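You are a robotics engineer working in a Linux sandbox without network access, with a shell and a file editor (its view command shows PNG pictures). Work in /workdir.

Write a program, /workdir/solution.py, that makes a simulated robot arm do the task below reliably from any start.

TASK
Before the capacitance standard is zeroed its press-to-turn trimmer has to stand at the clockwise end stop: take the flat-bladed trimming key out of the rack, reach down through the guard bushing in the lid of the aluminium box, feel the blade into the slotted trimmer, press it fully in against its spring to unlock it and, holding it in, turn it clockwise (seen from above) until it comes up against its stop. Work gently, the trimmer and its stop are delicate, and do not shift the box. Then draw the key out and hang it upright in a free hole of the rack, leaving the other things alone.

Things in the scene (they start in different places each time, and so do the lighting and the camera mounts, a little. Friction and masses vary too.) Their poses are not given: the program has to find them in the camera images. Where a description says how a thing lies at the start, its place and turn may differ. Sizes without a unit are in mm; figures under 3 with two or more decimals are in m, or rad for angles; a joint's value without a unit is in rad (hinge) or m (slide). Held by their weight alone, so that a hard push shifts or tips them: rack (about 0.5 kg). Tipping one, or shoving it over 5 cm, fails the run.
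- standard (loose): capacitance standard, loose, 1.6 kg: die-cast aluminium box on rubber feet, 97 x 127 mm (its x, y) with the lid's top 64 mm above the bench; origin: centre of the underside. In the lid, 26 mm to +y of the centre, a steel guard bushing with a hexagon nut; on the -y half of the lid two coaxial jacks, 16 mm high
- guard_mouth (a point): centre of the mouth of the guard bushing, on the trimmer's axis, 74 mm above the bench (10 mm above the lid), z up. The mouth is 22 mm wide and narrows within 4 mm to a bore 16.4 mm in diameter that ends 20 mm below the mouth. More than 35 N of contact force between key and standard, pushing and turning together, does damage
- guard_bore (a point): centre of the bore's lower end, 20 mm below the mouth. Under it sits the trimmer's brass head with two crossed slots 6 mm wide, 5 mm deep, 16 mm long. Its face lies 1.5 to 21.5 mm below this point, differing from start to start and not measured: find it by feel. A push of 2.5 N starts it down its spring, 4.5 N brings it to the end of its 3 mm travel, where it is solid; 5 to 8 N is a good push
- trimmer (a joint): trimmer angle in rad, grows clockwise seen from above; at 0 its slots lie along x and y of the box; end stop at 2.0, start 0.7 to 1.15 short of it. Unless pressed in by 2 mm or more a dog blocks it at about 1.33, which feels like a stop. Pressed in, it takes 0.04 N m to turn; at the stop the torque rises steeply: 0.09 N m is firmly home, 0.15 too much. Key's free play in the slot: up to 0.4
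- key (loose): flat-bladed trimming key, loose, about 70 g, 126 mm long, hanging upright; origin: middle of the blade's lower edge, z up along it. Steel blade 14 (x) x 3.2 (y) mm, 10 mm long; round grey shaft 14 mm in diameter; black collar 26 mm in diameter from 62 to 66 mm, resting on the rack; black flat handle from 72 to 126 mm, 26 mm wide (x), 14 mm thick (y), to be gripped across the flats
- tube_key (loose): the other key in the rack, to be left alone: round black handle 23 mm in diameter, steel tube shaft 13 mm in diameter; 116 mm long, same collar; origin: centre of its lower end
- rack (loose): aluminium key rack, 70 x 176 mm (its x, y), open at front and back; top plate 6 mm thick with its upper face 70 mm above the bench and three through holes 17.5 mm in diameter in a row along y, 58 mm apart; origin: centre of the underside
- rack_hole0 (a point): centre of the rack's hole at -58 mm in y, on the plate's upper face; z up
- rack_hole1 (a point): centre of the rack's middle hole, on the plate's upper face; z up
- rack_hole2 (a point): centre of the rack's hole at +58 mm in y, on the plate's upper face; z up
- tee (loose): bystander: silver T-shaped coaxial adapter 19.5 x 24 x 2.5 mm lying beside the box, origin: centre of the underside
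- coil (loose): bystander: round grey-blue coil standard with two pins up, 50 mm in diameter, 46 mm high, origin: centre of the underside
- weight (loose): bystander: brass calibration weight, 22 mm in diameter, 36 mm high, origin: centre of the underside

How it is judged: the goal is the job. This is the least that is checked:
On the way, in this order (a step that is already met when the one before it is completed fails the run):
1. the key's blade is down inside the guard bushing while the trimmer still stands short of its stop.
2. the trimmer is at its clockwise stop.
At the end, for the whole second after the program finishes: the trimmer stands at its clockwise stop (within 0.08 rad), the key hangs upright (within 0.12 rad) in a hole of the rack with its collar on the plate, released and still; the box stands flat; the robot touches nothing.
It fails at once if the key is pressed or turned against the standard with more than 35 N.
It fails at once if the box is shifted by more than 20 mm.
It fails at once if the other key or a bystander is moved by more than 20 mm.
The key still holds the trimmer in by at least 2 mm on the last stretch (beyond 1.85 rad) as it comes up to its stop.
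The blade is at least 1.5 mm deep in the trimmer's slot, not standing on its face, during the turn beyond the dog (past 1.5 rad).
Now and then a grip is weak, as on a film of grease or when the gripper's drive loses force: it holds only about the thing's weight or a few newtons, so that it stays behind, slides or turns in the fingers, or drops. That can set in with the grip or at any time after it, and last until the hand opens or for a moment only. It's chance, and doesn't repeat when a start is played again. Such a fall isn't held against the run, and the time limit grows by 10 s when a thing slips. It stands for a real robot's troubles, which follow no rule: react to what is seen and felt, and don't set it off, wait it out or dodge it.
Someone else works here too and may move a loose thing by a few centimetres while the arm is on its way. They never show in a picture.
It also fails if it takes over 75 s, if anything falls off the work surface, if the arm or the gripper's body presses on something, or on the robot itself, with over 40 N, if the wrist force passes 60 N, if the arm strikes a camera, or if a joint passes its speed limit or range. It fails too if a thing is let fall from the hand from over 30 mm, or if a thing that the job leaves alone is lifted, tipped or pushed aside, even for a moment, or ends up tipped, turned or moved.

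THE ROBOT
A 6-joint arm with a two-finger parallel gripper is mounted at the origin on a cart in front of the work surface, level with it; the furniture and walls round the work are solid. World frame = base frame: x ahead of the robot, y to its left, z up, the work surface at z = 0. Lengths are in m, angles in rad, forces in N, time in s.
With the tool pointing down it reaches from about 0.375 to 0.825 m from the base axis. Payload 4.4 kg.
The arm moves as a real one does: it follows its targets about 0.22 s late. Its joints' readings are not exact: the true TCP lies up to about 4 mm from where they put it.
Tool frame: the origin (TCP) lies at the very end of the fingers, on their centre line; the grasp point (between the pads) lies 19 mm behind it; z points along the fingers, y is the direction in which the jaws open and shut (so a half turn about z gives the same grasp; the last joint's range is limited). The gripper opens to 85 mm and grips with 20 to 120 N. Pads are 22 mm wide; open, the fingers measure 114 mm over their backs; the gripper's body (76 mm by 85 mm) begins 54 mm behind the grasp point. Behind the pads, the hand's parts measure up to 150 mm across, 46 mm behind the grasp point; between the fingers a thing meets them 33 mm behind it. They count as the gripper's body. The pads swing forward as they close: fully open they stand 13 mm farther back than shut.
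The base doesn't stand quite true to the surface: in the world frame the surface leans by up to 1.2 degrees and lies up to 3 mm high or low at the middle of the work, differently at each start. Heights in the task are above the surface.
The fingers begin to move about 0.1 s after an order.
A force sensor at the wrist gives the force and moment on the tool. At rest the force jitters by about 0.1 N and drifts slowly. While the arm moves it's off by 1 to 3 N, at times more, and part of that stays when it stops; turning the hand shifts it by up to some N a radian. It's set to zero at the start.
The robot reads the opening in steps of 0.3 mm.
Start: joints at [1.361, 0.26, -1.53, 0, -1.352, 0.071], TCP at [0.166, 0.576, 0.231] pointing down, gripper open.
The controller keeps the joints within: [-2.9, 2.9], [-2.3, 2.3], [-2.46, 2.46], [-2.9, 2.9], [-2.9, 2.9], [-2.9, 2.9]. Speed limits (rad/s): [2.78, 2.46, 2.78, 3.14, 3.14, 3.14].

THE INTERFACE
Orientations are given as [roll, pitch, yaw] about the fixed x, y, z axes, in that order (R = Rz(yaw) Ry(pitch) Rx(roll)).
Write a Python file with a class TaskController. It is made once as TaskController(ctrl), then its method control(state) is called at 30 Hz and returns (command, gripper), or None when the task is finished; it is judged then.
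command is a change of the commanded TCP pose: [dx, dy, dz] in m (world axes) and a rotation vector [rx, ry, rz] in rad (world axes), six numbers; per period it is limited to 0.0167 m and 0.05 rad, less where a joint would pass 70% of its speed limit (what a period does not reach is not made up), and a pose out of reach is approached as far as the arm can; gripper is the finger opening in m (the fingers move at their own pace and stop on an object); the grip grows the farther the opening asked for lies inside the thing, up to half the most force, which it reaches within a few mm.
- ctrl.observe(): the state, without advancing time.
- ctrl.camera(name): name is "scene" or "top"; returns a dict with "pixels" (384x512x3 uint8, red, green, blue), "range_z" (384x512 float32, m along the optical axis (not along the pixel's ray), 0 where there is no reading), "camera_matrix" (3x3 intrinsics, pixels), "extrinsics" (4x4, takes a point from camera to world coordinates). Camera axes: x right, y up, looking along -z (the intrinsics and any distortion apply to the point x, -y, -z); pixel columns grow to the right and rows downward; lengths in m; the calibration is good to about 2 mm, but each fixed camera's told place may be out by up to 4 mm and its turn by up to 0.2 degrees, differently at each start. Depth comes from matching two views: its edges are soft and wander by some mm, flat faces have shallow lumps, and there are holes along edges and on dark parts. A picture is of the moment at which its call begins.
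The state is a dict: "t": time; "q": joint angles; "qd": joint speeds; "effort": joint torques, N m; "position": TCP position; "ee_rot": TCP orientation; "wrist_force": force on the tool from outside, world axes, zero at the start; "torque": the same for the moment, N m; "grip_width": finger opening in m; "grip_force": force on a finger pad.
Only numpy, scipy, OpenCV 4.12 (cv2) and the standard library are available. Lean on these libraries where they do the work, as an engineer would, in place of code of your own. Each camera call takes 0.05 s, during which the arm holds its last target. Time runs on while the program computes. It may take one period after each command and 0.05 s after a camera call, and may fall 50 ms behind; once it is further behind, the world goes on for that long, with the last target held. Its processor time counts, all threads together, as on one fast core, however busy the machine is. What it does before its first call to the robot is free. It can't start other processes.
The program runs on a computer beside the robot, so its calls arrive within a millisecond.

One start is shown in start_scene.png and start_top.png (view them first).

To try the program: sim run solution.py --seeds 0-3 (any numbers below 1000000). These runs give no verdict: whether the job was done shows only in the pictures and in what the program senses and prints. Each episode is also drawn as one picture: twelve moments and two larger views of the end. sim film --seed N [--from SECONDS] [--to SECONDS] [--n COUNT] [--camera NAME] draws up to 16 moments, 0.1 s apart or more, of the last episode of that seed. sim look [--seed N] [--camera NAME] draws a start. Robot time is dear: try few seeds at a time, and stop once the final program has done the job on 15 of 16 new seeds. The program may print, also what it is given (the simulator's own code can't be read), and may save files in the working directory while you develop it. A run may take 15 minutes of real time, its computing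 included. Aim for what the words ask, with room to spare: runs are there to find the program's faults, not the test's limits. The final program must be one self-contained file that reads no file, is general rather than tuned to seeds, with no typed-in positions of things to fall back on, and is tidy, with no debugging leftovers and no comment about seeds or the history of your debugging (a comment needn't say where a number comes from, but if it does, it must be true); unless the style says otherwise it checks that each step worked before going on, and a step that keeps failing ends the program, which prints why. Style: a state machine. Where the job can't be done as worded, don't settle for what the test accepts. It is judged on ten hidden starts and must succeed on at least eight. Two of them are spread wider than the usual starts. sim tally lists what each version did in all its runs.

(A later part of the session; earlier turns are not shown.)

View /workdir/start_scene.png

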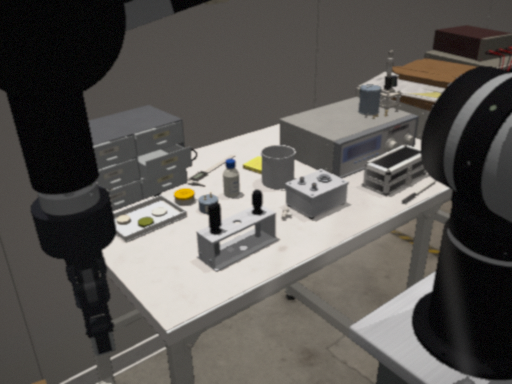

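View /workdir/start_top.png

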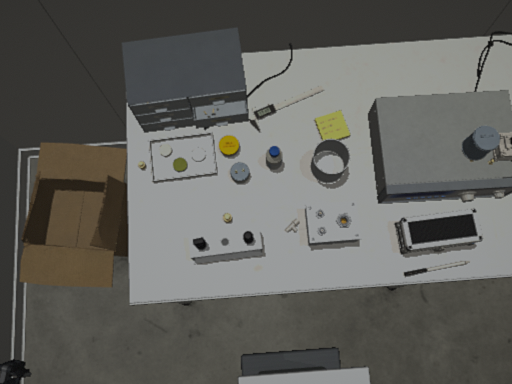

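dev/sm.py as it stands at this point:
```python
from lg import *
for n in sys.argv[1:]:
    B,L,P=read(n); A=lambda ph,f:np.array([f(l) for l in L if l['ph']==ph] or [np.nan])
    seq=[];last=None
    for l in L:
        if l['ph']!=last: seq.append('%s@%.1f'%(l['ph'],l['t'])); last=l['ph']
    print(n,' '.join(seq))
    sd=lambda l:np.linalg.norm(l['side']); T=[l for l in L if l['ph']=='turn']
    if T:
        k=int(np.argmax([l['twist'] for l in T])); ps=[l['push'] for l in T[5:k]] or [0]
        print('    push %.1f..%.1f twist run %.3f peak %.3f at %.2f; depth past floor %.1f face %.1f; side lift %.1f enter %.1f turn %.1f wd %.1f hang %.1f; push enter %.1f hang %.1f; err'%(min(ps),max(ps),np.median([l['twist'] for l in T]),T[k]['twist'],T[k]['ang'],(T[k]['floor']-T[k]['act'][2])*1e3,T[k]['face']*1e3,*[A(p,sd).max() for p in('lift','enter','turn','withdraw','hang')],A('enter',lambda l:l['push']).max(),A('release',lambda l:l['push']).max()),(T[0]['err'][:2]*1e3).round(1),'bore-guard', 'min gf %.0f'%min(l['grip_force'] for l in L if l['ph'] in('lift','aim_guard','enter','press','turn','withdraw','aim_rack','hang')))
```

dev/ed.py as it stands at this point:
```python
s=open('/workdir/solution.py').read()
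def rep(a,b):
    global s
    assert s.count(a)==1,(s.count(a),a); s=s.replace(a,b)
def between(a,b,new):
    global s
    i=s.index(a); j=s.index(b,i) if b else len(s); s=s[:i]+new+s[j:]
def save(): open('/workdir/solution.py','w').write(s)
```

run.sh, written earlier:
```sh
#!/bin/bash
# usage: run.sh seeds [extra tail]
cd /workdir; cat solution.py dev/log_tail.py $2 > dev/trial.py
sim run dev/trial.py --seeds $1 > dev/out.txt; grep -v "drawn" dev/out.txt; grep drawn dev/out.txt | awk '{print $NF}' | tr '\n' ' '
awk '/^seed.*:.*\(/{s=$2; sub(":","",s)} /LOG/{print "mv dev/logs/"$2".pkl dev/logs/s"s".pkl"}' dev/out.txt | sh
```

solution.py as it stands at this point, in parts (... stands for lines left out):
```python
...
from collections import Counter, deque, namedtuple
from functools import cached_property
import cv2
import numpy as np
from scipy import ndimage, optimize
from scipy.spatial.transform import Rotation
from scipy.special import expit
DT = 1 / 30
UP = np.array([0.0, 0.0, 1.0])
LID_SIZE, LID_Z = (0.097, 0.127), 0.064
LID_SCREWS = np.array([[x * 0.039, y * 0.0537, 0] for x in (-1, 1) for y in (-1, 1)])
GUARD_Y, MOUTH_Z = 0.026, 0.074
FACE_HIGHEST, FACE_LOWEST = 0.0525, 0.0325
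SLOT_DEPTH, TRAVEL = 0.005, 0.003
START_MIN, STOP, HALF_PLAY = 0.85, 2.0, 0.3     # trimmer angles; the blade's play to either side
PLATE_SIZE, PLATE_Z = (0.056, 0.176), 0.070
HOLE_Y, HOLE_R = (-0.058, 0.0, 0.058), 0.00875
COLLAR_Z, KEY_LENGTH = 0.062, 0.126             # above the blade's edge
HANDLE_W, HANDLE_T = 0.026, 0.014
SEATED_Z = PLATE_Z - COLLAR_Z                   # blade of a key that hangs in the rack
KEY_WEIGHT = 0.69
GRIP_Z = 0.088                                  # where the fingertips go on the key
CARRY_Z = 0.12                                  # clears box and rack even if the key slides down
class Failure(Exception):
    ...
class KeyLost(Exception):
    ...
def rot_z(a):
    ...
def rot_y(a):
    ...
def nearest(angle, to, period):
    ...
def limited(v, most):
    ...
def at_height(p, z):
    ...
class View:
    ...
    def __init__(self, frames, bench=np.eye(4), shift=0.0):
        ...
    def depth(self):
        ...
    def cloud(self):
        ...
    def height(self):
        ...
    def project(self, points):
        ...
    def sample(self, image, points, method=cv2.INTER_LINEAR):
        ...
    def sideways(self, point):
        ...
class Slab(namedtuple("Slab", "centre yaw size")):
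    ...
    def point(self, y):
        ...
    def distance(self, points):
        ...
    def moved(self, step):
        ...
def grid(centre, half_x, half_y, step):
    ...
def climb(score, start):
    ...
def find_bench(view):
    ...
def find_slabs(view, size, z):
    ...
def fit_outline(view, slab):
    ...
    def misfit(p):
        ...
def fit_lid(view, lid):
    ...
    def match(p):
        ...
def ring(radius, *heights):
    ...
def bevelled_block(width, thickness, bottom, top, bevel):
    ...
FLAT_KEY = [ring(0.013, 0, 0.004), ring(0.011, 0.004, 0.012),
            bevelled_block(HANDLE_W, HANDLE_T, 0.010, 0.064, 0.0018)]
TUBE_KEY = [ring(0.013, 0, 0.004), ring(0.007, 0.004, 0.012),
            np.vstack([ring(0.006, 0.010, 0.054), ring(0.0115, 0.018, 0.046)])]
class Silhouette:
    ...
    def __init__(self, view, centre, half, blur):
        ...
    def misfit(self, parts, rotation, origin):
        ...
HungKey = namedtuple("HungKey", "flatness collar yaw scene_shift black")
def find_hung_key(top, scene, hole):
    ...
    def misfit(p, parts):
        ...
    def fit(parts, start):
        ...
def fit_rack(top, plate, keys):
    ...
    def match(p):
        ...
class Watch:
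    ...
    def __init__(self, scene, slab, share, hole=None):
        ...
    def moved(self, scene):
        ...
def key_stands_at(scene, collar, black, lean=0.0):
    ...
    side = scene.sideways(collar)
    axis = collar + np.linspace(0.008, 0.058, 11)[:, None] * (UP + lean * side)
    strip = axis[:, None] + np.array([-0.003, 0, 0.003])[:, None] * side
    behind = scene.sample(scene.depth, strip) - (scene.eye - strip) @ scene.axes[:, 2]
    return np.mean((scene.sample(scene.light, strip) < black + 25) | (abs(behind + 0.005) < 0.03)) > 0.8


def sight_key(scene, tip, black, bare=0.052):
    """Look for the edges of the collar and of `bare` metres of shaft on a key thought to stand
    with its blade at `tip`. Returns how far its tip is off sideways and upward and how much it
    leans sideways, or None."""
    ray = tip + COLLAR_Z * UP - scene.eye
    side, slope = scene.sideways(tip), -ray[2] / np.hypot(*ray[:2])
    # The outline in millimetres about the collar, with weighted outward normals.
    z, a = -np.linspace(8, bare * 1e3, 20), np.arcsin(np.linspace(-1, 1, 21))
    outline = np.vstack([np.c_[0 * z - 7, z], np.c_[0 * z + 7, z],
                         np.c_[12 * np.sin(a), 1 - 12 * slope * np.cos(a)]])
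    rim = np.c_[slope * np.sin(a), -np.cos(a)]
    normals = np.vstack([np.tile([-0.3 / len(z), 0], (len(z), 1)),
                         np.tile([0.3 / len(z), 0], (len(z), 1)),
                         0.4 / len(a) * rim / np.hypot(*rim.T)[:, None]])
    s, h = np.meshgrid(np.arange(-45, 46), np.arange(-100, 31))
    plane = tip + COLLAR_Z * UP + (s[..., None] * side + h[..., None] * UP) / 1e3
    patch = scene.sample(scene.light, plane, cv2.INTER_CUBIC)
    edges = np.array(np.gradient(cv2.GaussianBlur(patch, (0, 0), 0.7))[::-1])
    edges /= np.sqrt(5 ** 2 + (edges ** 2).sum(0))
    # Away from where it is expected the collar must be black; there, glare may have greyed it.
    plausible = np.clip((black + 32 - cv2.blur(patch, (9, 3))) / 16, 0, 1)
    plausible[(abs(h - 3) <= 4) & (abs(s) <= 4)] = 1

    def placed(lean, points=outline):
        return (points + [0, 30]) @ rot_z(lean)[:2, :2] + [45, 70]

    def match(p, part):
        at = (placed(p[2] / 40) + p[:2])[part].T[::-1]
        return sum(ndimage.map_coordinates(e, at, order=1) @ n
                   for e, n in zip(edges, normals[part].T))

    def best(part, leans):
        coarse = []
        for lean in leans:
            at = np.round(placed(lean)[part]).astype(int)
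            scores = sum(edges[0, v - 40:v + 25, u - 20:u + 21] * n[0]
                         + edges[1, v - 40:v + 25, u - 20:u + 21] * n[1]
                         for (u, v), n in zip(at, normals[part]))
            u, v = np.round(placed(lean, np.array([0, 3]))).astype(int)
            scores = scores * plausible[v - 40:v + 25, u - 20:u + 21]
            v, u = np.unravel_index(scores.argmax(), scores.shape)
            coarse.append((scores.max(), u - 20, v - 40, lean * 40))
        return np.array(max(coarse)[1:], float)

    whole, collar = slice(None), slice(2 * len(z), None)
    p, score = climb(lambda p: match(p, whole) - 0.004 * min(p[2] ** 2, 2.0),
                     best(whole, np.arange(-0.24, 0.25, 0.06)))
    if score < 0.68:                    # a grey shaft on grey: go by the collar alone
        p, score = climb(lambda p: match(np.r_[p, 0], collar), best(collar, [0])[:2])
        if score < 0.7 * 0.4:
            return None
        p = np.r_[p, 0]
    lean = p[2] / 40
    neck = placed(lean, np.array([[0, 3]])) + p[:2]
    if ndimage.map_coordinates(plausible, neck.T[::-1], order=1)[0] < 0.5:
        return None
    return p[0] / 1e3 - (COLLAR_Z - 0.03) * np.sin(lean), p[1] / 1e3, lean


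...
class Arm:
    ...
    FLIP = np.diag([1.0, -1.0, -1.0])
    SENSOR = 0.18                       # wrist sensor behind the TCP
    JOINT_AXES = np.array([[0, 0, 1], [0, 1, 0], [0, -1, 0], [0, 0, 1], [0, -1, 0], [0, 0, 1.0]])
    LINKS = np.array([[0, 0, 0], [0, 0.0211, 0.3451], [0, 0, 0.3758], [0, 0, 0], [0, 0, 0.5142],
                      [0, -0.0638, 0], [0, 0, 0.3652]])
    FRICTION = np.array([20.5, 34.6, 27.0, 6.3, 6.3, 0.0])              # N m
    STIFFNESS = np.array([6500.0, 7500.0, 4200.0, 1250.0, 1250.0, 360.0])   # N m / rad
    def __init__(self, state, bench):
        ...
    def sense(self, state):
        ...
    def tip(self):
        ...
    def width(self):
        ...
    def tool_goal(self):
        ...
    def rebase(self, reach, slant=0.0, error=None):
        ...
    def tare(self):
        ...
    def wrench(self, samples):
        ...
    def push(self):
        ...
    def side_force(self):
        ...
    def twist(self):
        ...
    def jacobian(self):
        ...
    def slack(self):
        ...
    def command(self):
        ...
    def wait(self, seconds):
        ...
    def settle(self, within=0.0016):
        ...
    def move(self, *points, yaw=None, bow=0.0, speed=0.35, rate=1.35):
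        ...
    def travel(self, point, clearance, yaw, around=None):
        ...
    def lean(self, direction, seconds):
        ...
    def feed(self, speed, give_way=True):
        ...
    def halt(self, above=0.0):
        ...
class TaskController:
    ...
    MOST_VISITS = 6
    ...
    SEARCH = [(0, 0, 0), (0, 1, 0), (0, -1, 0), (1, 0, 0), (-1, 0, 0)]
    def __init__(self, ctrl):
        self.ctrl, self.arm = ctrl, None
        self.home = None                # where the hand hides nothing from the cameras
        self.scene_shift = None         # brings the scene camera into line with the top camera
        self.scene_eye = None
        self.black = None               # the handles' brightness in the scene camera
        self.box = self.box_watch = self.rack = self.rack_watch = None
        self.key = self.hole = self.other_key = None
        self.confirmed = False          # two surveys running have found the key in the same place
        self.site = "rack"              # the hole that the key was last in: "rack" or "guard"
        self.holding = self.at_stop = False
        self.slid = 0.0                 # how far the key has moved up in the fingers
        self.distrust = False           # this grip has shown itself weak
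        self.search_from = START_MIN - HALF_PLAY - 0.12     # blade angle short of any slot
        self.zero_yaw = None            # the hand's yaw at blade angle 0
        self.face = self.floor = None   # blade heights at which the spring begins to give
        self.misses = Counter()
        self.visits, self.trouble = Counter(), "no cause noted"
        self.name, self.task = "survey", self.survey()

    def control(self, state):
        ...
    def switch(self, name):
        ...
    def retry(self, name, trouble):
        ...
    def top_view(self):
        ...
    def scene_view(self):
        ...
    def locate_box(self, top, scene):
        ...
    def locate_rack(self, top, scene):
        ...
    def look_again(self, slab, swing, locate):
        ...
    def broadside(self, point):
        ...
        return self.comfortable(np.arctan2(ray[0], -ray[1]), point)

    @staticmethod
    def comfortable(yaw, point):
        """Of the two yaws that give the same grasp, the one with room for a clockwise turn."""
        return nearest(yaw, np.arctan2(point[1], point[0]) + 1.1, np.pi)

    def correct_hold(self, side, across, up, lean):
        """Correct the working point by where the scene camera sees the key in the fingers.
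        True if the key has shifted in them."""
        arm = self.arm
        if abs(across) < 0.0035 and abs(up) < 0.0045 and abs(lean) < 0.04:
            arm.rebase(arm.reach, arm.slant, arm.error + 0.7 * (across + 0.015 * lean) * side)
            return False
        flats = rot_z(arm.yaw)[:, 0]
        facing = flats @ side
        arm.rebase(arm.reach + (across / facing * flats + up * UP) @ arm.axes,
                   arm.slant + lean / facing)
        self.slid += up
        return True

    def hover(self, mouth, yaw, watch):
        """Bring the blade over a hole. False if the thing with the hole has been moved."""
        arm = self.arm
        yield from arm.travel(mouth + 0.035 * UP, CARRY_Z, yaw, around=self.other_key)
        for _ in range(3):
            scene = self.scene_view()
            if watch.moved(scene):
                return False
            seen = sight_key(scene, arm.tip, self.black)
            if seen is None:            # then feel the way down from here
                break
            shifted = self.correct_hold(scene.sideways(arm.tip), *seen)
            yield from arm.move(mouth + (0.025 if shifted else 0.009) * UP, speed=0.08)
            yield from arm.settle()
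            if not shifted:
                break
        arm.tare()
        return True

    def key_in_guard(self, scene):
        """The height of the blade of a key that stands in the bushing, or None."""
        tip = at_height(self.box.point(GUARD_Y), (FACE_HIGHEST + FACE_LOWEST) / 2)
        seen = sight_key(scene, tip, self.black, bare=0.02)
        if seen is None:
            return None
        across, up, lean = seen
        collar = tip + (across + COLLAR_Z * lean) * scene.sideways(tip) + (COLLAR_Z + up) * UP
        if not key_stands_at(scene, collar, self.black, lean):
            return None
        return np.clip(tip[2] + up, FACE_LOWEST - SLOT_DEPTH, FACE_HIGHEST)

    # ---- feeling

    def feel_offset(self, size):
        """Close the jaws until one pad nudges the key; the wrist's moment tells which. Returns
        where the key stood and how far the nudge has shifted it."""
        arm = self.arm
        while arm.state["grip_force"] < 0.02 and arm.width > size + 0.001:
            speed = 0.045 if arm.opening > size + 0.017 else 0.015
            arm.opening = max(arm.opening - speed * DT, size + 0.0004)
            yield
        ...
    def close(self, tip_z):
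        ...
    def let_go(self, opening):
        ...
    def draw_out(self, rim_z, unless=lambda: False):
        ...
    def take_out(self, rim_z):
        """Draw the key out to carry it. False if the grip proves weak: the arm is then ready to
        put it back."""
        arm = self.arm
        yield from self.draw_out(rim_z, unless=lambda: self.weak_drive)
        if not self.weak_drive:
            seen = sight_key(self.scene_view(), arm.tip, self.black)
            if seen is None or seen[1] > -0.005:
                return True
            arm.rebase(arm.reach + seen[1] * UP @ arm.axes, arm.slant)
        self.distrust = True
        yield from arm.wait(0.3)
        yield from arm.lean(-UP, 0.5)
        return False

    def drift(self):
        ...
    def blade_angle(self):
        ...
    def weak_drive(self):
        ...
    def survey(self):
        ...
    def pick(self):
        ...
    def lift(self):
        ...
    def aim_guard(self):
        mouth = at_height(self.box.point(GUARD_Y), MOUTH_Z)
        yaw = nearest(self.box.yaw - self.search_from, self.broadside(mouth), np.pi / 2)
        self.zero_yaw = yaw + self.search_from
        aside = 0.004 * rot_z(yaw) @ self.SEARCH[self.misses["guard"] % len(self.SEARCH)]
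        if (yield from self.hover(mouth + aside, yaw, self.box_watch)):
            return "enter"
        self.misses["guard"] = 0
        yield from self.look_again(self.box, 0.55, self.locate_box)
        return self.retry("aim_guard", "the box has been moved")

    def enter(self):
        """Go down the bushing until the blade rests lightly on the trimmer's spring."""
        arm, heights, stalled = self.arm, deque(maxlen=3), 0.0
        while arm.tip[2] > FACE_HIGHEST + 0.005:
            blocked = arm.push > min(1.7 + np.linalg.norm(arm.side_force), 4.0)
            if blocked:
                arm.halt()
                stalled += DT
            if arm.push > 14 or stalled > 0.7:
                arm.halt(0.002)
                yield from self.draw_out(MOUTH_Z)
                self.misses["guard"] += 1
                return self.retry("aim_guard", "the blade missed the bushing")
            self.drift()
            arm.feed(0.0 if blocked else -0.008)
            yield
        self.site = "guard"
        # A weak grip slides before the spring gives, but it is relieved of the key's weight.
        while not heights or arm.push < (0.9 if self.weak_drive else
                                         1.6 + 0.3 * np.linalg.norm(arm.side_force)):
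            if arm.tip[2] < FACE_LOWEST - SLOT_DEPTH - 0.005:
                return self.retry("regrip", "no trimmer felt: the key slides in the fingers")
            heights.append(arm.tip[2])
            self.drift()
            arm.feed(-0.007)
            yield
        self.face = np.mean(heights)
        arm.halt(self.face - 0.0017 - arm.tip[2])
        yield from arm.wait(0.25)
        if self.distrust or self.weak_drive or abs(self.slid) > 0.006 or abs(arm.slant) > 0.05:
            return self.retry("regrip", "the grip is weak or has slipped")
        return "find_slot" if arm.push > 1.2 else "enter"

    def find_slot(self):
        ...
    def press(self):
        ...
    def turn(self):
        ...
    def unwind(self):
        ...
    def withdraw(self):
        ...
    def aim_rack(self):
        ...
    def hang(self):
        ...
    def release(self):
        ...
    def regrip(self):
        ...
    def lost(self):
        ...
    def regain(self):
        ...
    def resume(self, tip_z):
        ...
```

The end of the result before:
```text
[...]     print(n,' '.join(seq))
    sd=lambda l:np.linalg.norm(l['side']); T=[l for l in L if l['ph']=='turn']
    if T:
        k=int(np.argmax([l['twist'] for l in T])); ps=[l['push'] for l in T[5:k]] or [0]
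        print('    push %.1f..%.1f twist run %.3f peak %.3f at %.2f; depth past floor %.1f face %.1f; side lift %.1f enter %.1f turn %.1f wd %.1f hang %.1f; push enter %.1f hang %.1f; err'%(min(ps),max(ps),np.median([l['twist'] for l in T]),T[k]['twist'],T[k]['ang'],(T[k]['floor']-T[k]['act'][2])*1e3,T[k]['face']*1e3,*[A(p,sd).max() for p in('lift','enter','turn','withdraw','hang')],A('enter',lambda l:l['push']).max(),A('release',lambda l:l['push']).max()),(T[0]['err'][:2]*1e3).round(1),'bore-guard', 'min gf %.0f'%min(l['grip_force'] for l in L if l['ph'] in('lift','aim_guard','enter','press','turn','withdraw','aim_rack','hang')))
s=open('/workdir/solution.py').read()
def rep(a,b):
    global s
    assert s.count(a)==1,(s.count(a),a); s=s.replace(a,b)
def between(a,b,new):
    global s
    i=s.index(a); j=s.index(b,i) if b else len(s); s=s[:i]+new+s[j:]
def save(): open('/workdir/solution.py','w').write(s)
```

```bash
cd /workdir && cat -n solution.py | sed -n '985,$p'; cd dev; python3 gf.py D; python3 sm.py C D A; cat gf.py lg.py
```

```text
   985	        return "turn"
   986	
   987	    def turn(self):
   988	        """Turn clockwise, watching the push, until the moment rises steeply."""
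   989	        arm = self.arm
   990	        yield from arm.wait(0.1)
   991	        # The sensor's zero shifts as the hand turns, so the rise is taken over the running moment.
   992	        start, running = self.blade_angle, deque([max(arm.twist, -0.01) + 0.052] * 10, maxlen=45)
   993	        while True:
   994	            # The blade meets the stop at this angle, or a quarter turn on in the other slot.
   995	            angle = self.zero_yaw - arm.goal_yaw
   996	            stop = max(nearest(STOP + HALF_PLAY, angle + 0.5, np.pi / 2), STOP + HALF_PLAY)
   997	            if self.weak_drive or arm.push < 3.9:
   998	                yield from self.unwind()
   999	                return self.retry("press", "the push has faded")
  1000	            if arm.twist > np.median(running) + 0.036:
  1001	                break
  1002	            if angle > start + 2.0 or arm.state["q"][5] > 2.8:
  1003	                yield from self.unwind()
  1004	                return self.retry("regrip", "no stop where it should be")
  1005	            if self.blade_angle > start + 2 * HALF_PLAY:
  1006	                running.append(arm.twist)
  1007	            arm.goal_yaw -= np.interp(stop - angle, [0.1, 0.25], [0.12, 0.45]) * DT
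  1008	            yield
  1009	        at_stop = self.blade_angle > stop - 0.12
  1010	        arm.goal_yaw = arm.yaw - 0.002
  1011	        if at_stop:
  1012	            yield from arm.wait(0.3)
  1013	        self.at_stop = at_stop and arm.twist > np.median(running) + 0.015
  1014	        yield from self.unwind()
  1015	        return "withdraw" if self.at_stop else self.retry("regrip", "blocked short of the stop")
  1016	
  1017	    def unwind(self):
  1018	        """Turn back to the middle of the blade's play in the slot."""
  1019	        arm = self.arm
  1020	        arm.goal_yaw = arm.yaw + 0.02
  1021	        yield from arm.move(arm.goal, yaw=arm.yaw + HALF_PLAY, rate=0.8)
  1022	        self.search_from = self.zero_yaw - arm.goal_yaw
  1023	
  1024	    def withdraw(self):
  1025	        yield from self.arm.lean(UP, 0.7)
  1026	        if (yield from self.take_out(MOUTH_Z)):
  1027	            return "aim_rack"
  1028	        return self.retry("enter", "the grip is weak")
  1029	
  1030	    def aim_rack(self):
  1031	        yaw = nearest(self.broadside(self.hole), np.clip(self.arm.yaw, -0.8, 1.8), np.pi)
  1032	        yaw = np.clip(self.arm.yaw, yaw - 0.4, yaw + 0.4)
  1033	        aside = 0.0025 * rot_z(yaw) @ self.SEARCH[self.misses["rack"] % len(self.SEARCH)]
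  1034	        if (yield from self.hover(self.hole + aside, yaw, self.rack_watch)):
  1035	            return "hang"
  1036	        self.misses["rack"] = 0
  1037	        yield from self.look_again(self.rack, -0.75, self.locate_rack)
  1038	        return self.retry("aim_rack", "the rack has been moved")
  1039	
  1040	    def hang(self):
  1041	        """Lower the key until its collar lands: slowly while the blade and the shaft's shoulder
  1042	        pass the rim, and again at the end."""
  1043	        arm = self.arm
  1044	        while arm.push < 2.0 + 0.5 * np.linalg.norm(arm.side_force) and arm.tip[2] > SEATED_Z - 0.004:
  1045	            speed = np.interp(arm.goal[2], [SEATED_Z + 0.001, SEATED_Z + 0.008, 0.050, 0.055],
  1046	                              [0.003, 0.022, 0.022, 0.011])
  1047	            self.drift()
  1048	            arm.feed(-speed)
  1049	            yield
  1050	        arm.halt(0.0005)
  1051	        if arm.tip[2] > PLATE_Z - 0.016:
  1052	            yield from self.draw_out(PLATE_Z)
  1053	            self.misses["rack"] += 1
  1054	            return self.retry("aim_rack", "the key missed the hole")
  1055	        self.site = "rack"
  1056	        return "release" if self.at_stop else "regrip"
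  1057	
  1058	    def release(self):
  1059	        arm = self.arm
  1060	        if self.holding:
  1061	            yield from self.let_go(0.044)
  1062	            yield from arm.move(at_height(arm.goal, 0.17), speed=0.15)
  1063	            yield from arm.settle()
  1064	        if not key_stands_at(self.scene_view(), self.hole, self.black):
  1065	            return self.retry("survey", "the key does not hang upright in its hole")
  1066	        return "done"
  1067	
  1068	    def regrip(self):
  1069	        """Open the hand a little on a key that rests in a hole, and take a fresh grip."""
  1070	        arm = self.arm
  1071	        arm.halt()
  1072	        tip = at_height(self.hole, SEATED_Z)
  1073	        if self.site == "guard":
  1074	            tip = at_height(self.box.point(GUARD_Y), max(arm.tip[2], FACE_LOWEST - SLOT_DEPTH))
  1075	        yield from self.let_go(0.022)
  1076	        if self.site == "guard":
  1077	            tip[2] = self.key_in_guard(self.scene_view()) or tip[2]
  1078	        yield from arm.move(tip + GRIP_Z * UP, speed=0.06)
  1079	        yield from arm.settle()
  1080	        return (yield from self.resume(tip[2]))
  1081	
  1082	    def lost(self):
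  1083	        """The key is gone from the fingers. It may have stayed in the hole beneath them."""
  1084	        arm = self.arm
  1085	        yield from self.let_go(0.044)
  1086	        scene = self.scene_view()
  1087	        if key_stands_at(scene, self.hole, self.black) and arm.tip[2] > 0.13:
  1088	            self.site = "rack"
  1089	        elif self.key_in_guard(scene) is not None:
  1090	            self.site = "guard"
  1091	        else:
  1092	            return "survey"
  1093	        return "release" if self.at_stop and self.site == "rack" else "regain"
  1094	
  1095	    def regain(self):
  1096	        """Come down on a key that stands in a hole. In the bushing it leans, so the jaws first
  1097	        push it upright across the handle's edges."""
  1098	        arm, yaw = self.arm, self.arm.goal_yaw
  1099	        if self.site == "rack":
  1100	            tip = at_height(self.hole, SEATED_Z)
  1101	            yield from arm.travel(tip + GRIP_Z * UP, 0.16, yaw)
  1102	            return (yield from self.resume(SEATED_Z))
  1103	        tip = at_height(self.box.point(GUARD_Y), self.key_in_guard(self.scene_view()) or 0.04)
  1104	        across = yaw - np.copysign(np.pi / 2, yaw - np.arctan2(tip[1], tip[0]))
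  1105	        arm.opening = 0.080
  1106	        yield from arm.travel(tip + (KEY_LENGTH + 0.015) * UP, 0.19, across)
  1107	        yield from arm.move(tip + GRIP_Z * UP, speed=0.1)
  1108	        yield from arm.settle()
  1109	        while arm.opening > HANDLE_W + 0.001 and arm.state["grip_force"] < 3:
  1110	            arm.opening -= 0.05 * DT
  1111	            yield
  1112	        yield from arm.wait(0.25)
  1113	        arm.opening = 0.062
  1114	        yield from arm.move(arm.goal, yaw=yaw)
  1115	        yield from arm.settle()
  1116	        return (yield from self.resume(tip[2]))
  1117	
  1118	    def resume(self, tip_z):
  1119	        """Grip the key between the fingers and name the state that carries on from there."""
  1120	        arm = self.arm
  1121	        if not (yield from self.close(tip_z)):
  1122	            return self.retry("survey", "the fingers did not close on the handle's flats")
  1123	        if self.site == "rack":
  1124	            return "lift"
  1125	        if self.at_stop:
  1126	            return "withdraw"
  1127	        for _ in range(round(0.5 / DT)):
  1128	            arm.feed(0.008)
  1129	            yield
  1130	        yield from arm.lean(-UP, 0.6)
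  1131	        return "enter"
D 0.00:pick:0/85.5(op60) 11.72:pick:14/14.0(op8) 11.76:pick:56/13.4(op7) 12.03:pick:26/13.7(op0) 12.06:pick:21/13.7(op0) 13.43:regri:0/17.4(op22) 14.56:regri:41/13.7(op7) 14.59:regri:59/13.4(op6) 19.93:aim_g:24/13.7(op0) 19.96:aim_g:19/13.7(op0) 26.09:regri:0/17.4(op22) 26.98:regri:41/13.7(op7) 27.01:regri:59/13.4(op6) 35.67:turn:14/14.0(op0) 35.71:turn:6/14.0(op0) 35.74:turn:3/14.0(op0) 35.84:turn:1/14.3(op0) 37.29:regri:41/13.7(op7) 37.33:regri:59/13.4(op6) 57.02:relea:0/16.8(op44)
C pick@0.0 lift@11.9 aim_guard@13.9 enter@18.3 aim_guard@23.1 enter@25.3 aim_guard@30.6 enter@32.9 aim_guard@36.2 enter@38.3 aim_guard@41.1 enter@43.4 regrip@48.9 enter@52.1 find_slot@53.3 press@54.5 turn@57.0 withdraw@62.5 aim_rack@64.5 hang@69.0 release@73.6
    push 5.9..8.7 twist run 0.043 peak 0.081 at 2.34; depth past floor 3.0 face 49.4; side lift 1.2 enter 1.9 turn 7.3 wd 4.0 hang 0.1; push enter 5.3 hang 30.3; err [-1.1 -0. ] bore-guard min gf 58
D pick@0.0 lift@12.1 hang@12.9 regrip@13.3 lift@14.9 aim_guard@16.9 enter@20.2 regrip@26.0 enter@28.4 find_slot@29.4 press@30.5 turn@33.2 regrip@36.3 enter@38.8 find_slot@39.8 press@40.9 turn@41.7 withdraw@45.4 aim_rack@47.6 hang@50.6 release@56.9 done@58.5
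    push -0.5..15.5 twist run 0.034 peak 0.103 at 2.36; depth past floor 3.1 face 33.9; side lift 0.2 enter 0.7 turn 3.5 wd 2.9 hang 0.2; push enter 4.1 hang 11.5; err [2.  4.1] bore-guard min gf 0
A pick@0.0 lift@12.0 lost@13.8 regain@14.2 lift@16.7 hang@18.4 regrip@20.0 lift@21.5 aim_guard@23.4 enter@26.8 find_slot@32.2 press@33.5 turn@36.0 withdraw@41.5 aim_rack@43.6 hang@47.0 release@52.4 done@54.0
    push 5.6..7.2 twist run 0.039 peak 0.092 at 2.36; depth past floor 3.0 face 45.5; side lift 1.0 enter 0.4 turn 5.7 wd 1.2 hang 0.1; push enter 3.1 hang 11.5; err [1.5 2.1] bore-guard min gf 6
from lg import *
for n in sys.argv[1:]:
    B,L,P=read(n); out=[];last=None
    for l in L:
        g=l['grip_force']
        if last is None or abs(g-last)>max(1.5,.15*last): out.append('%.2f:%s:%.0f/%.1f(op%.0f)'%(l['t'],l['ph'][:5],g,l['grip_width']*1e3,l['op']*1e3)); last=g
    print(n,' '.join(out))
from plot import *
def read(n):
    f=open(f'/workdir/dev/logs/s{n}.pkl','rb');L=[];P=[]
    while 1:
        try:k,v=pickle.load(f)
        except Exception:break
        if k=='B':B=v
        elif k=='L':L+=v
        else:P.append(v)
    return B,L,P
if __name__=='__main__':
    B,L,P=read(sys.argv[1]); a=[float(x) for x in sys.argv[3:]]
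    plot(L,[('push',lambda l:l['push'],-4,12),('side',lambda l:l['side'][:2],-4,4),('twist',lambda l:l['twist'],-.04,.12),('z mm',lambda l:[l['cmd'][2]*1e3,l['act'][2]*1e3]),('act-cmd mm',lambda l:(l['act']-l['cmd'])[:3]*1e3,-4,4),('ang',lambda l:l['ang'],0,2.6),('grip',lambda l:[l['grip_width']*1e3,l['grip_force'],l['op']*1e3]),('Txy',lambda l:l['torque'][:2],-.12,.12)],*a,out=sys.argv[2],H=170)
```

```bash
cd /workdir/dev && python3 lg.py C o.png 17 55; python3 gf.py C | cut -c1-1500
```

View /workdir/dev/o.png

```text
C 0.00:pick:0/85.5(op60) 11.53:pick:14/13.7(op8) 11.56:pick:56/13.4(op7) 48.96:regri:2/14.0(op22) 49.06:regri:0/17.4(op22) 50.64:regri:39/13.4(op7) 50.67:regri:59/13.4(op6) 73.74:relea:0/16.8(op44)
```

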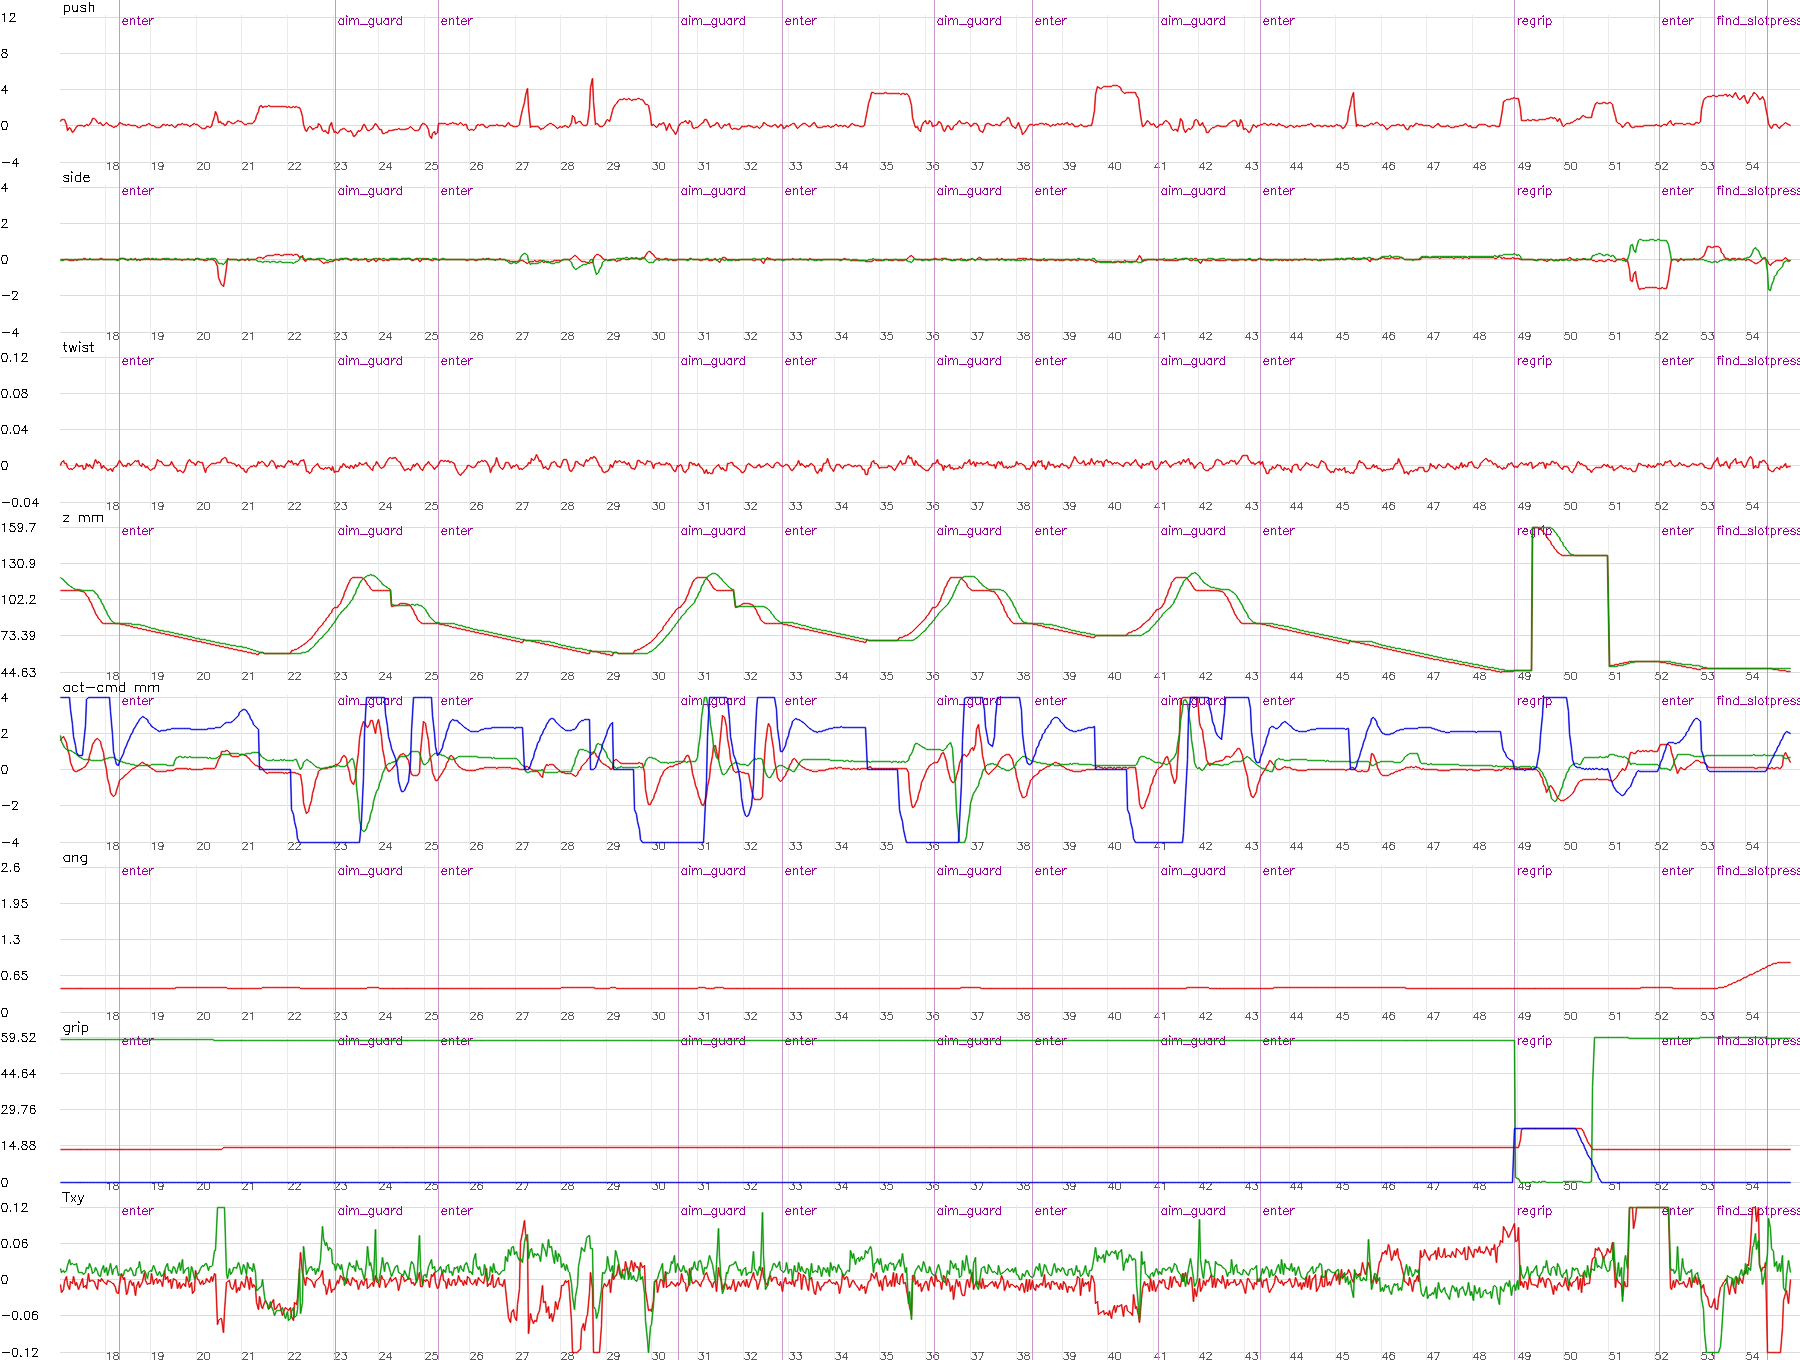

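```bash
cd /workdir/dev && cp ../solution.py v_before_C.py && cat > e20.py <<'EOF'
from ed import *
rep('''        self.misses = Counter()
''','''        self.misses = 0                 # at the hole now aimed for
''')
between('''    def correct_hold(self''','''    def key_in_guard''','''    def correct_hold(self, side, across, up, lean):
        """Correct the working point by where the scene camera sees the key in the fingers.
        True if the key has shifted in them."""
        arm = self.arm
        if abs(across) < 0.0035 and abs(up) < 0.0045 and abs(lean) < 0.04:
            # A key taken to be lower than it is only lands more softly.
            arm.rebase(arm.reach + (up - np.clip(up, -0.001, 0.003)) * UP @ arm.axes, arm.slant,
                       arm.error + 0.7 * (across + 0.015 * lean) * side)
            return False
        flats = rot_z(arm.yaw)[:, 0]
        facing = flats @ side
        arm.rebase(arm.reach + (across / facing * flats + up * UP) @ arm.axes,
                   arm.slant + lean / facing)
        self.slid += up
        return True

    def slid_down(self, bare):
        """Does the scene camera show the key lower in the fingers than it was gripped?"""
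        arm = self.arm
        seen = sight_key(self.scene_view(), arm.tip, self.black, bare)
        if seen is None or seen[1] > -0.005:
            return False
        arm.rebase(arm.reach + seen[1] * UP @ arm.axes, arm.slant)
        self.distrust, self.misses = True, 0
        return True

    def hover(self, mouth, yaw, watch, step):
        """Bring the blade over a hole, or `step` beside that after a miss. False if the thing
        with the hole has been moved."""
        arm = self.arm
        yield from arm.travel(mouth + 0.035 * UP, CARRY_Z, yaw, around=self.other_key)
        for _ in range(3):
            scene = self.scene_view()
            if watch.moved(scene):
                self.misses = 0
                return False
            seen = sight_key(scene, arm.tip, self.black, 0.052)
            if seen is None or not self.correct_hold(scene.sideways(arm.tip), *seen):
                break
            self.misses = 0
            yield from arm.move(mouth + 0.025 * UP, speed=0.08)
            yield from arm.settle()
        aside = step * rot_z(yaw) @ self.SEARCH[self.misses % len(self.SEARCH)]
        # A key that was not seen may hang low, so it feels its way down from higher up.
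        yield from arm.move(mouth + aside + (0.009 if seen else 0.025) * UP, speed=0.08)
        yield from arm.settle()
        arm.tare()
        return True

''')
rep("def sight_key(scene, tip, black, bare=0.052):","def sight_key(scene, tip, black, bare):")
rep("seen = sight_key(scene, tip, self.black, bare=0.02)","seen = sight_key(scene, tip, self.black, 0.02)")
rep('''        if not self.weak_drive:
            seen = sight_key(self.scene_view(), arm.tip, self.black)
            if seen is None or seen[1] > -0.005:
                return True
            arm.rebase(arm.reach + seen[1] * UP @ arm.axes, arm.slant)
        self.distrust = True
''','''        self.misses = 0
        if not self.weak_drive and not self.slid_down(0.052):
            return True
        self.distrust = True
''')
rep('''        aside = 0.004 * rot_z(yaw) @ self.SEARCH[self.misses["guard"] % len(self.SEARCH)]
        if (yield from self.hover(mouth + aside, yaw, self.box_watch)):
            return "enter"
        self.misses["guard"] = 0
''','''        if (yield from self.hover(mouth, yaw, self.box_watch, 0.004)):
            return "enter"
''')
rep('''                arm.halt(0.002)
                yield from self.draw_out(MOUTH_Z)
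                self.misses["guard"] += 1
                return self.retry("aim_guard", "the blade missed the bushing")
''','''                arm.halt(0.001)
                self.misses += 1
                if self.slid_down(0.02) and arm.tip[2] < FACE_HIGHEST + 0.004:
                    self.site = "guard"
                    return self.retry("regrip", "the key has slid down onto the trimmer")
                yield from self.draw_out(MOUTH_Z)
                return self.retry("aim_guard", "the blade missed the bushing")
''')
rep('''            if arm.tip[2] < FACE_LOWEST - SLOT_DEPTH - 0.005:
                return''','''            if arm.tip[2] < FACE_LOWEST - SLOT_DEPTH - 0.005:
                if self.box_watch.moved(self.scene_view()):
                    yield from self.draw_out(MOUTH_Z)
                    return self.retry("aim_guard", "the blade went down beside the box")
                return''')
rep('''                return self.retry("press", "the push has faded")''','''                return self.retry("regrip" if self.weak_drive else "press", "the push has faded")''')
rep('''        aside = 0.0025 * rot_z(yaw) @ self.SEARCH[self.misses["rack"] % len(self.SEARCH)]
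        if (yield from self.hover(self.hole + aside, yaw, self.rack_watch)):
            return "hang"
        self.misses["rack"] = 0
''','''        if (yield from self.hover(self.hole, yaw, self.rack_watch, 0.0025)):
            return "hang"
''')
between('''        while arm.push < 2.0 + 0.5 * np.linalg.norm(arm.side_force) and''','''        self.site = "rack"
        return "release"''','''        while arm.push < 2.0 + 0.5 * np.linalg.norm(arm.side_force):
            if arm.tip[2] < SEATED_Z - 0.004:
                break
            speed = np.interp(arm.goal[2], [SEATED_Z + 0.001, SEATED_Z + 0.008, 0.050, 0.055],
                              [0.003, 0.022, 0.022, 0.011])
            self.drift()
            arm.feed(-speed)
            yield
        arm.halt(0.0005)
        # A key that has slid down in the fingers lands early, but never as early as this.
        if arm.tip[2] > SEATED_Z + 0.028 or (
                arm.push < 1.0 and self.rack_watch.moved(self.scene_view())):
            yield from self.draw_out(PLATE_Z)
            self.misses += 1
            return self.retry("aim_rack", "the key missed the hole")
''')
save()
EOF
python3 e20.py && grep -n "misses" ../solution.py && ./run.sh 13 "dev/faults.py dev/f_C.py" && cp logs/s13.pkl logs/sC.pkl && python3 sm.py C
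```

```text
635:        self.misses = 0                 # at the hole now aimed for
748:        self.distrust, self.misses = True, 0
759:                self.misses = 0
764:            self.misses = 0
767:        aside = step * rot_z(yaw) @ self.SEARCH[self.misses % len(self.SEARCH)]
840:        self.misses = 0
942:                self.misses += 1
1073:            self.misses += 1
seed 13: ran (49.3 s, 0.53 s of it while the program computed)
  peaks (forces smoothed over 0.04 s; joint_speed as a share of its limit): {'wrist_N': 13.19, 'joint_speed': 0.49}
  printed:
    LOG r104257
       sight 0.9 -0.4 0.007
       sight 1.0 0.6 0.000
       FAULT on 19.7
       sight -1.0 -25.3 0.055
    21.5 s, enter: the key has slid down onto the trimmer
       FAULT off 21.5
       sight 2.0 -8.5 0.000
       sight -0.0 0.0 0.001
       sight -1.1 -0.2 0.002
    Done: the trimmer is at its stop and the key hangs in the rack.
1 run
/workdir/pics/film_48_13.png C pick@0.0 lift@12.3 aim_guard@14.2 enter@17.6 regrip@21.5 enter@24.9 find_slot@25.9 press@26.7 turn@29.1 withdraw@34.9 aim_rack@37.3 hang@40.7 release@46.3 done@48.0
    push 6.3..8.5 twist run 0.033 peak 0.079 at 2.33; depth past floor 3.1 face 34.3; side lift 1.0 enter 0.3 turn 7.3 wd 4.0 hang 0.4; push enter 3.3 hang 14.8; err [0.8 2.7] bore-guard min gf 58
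```

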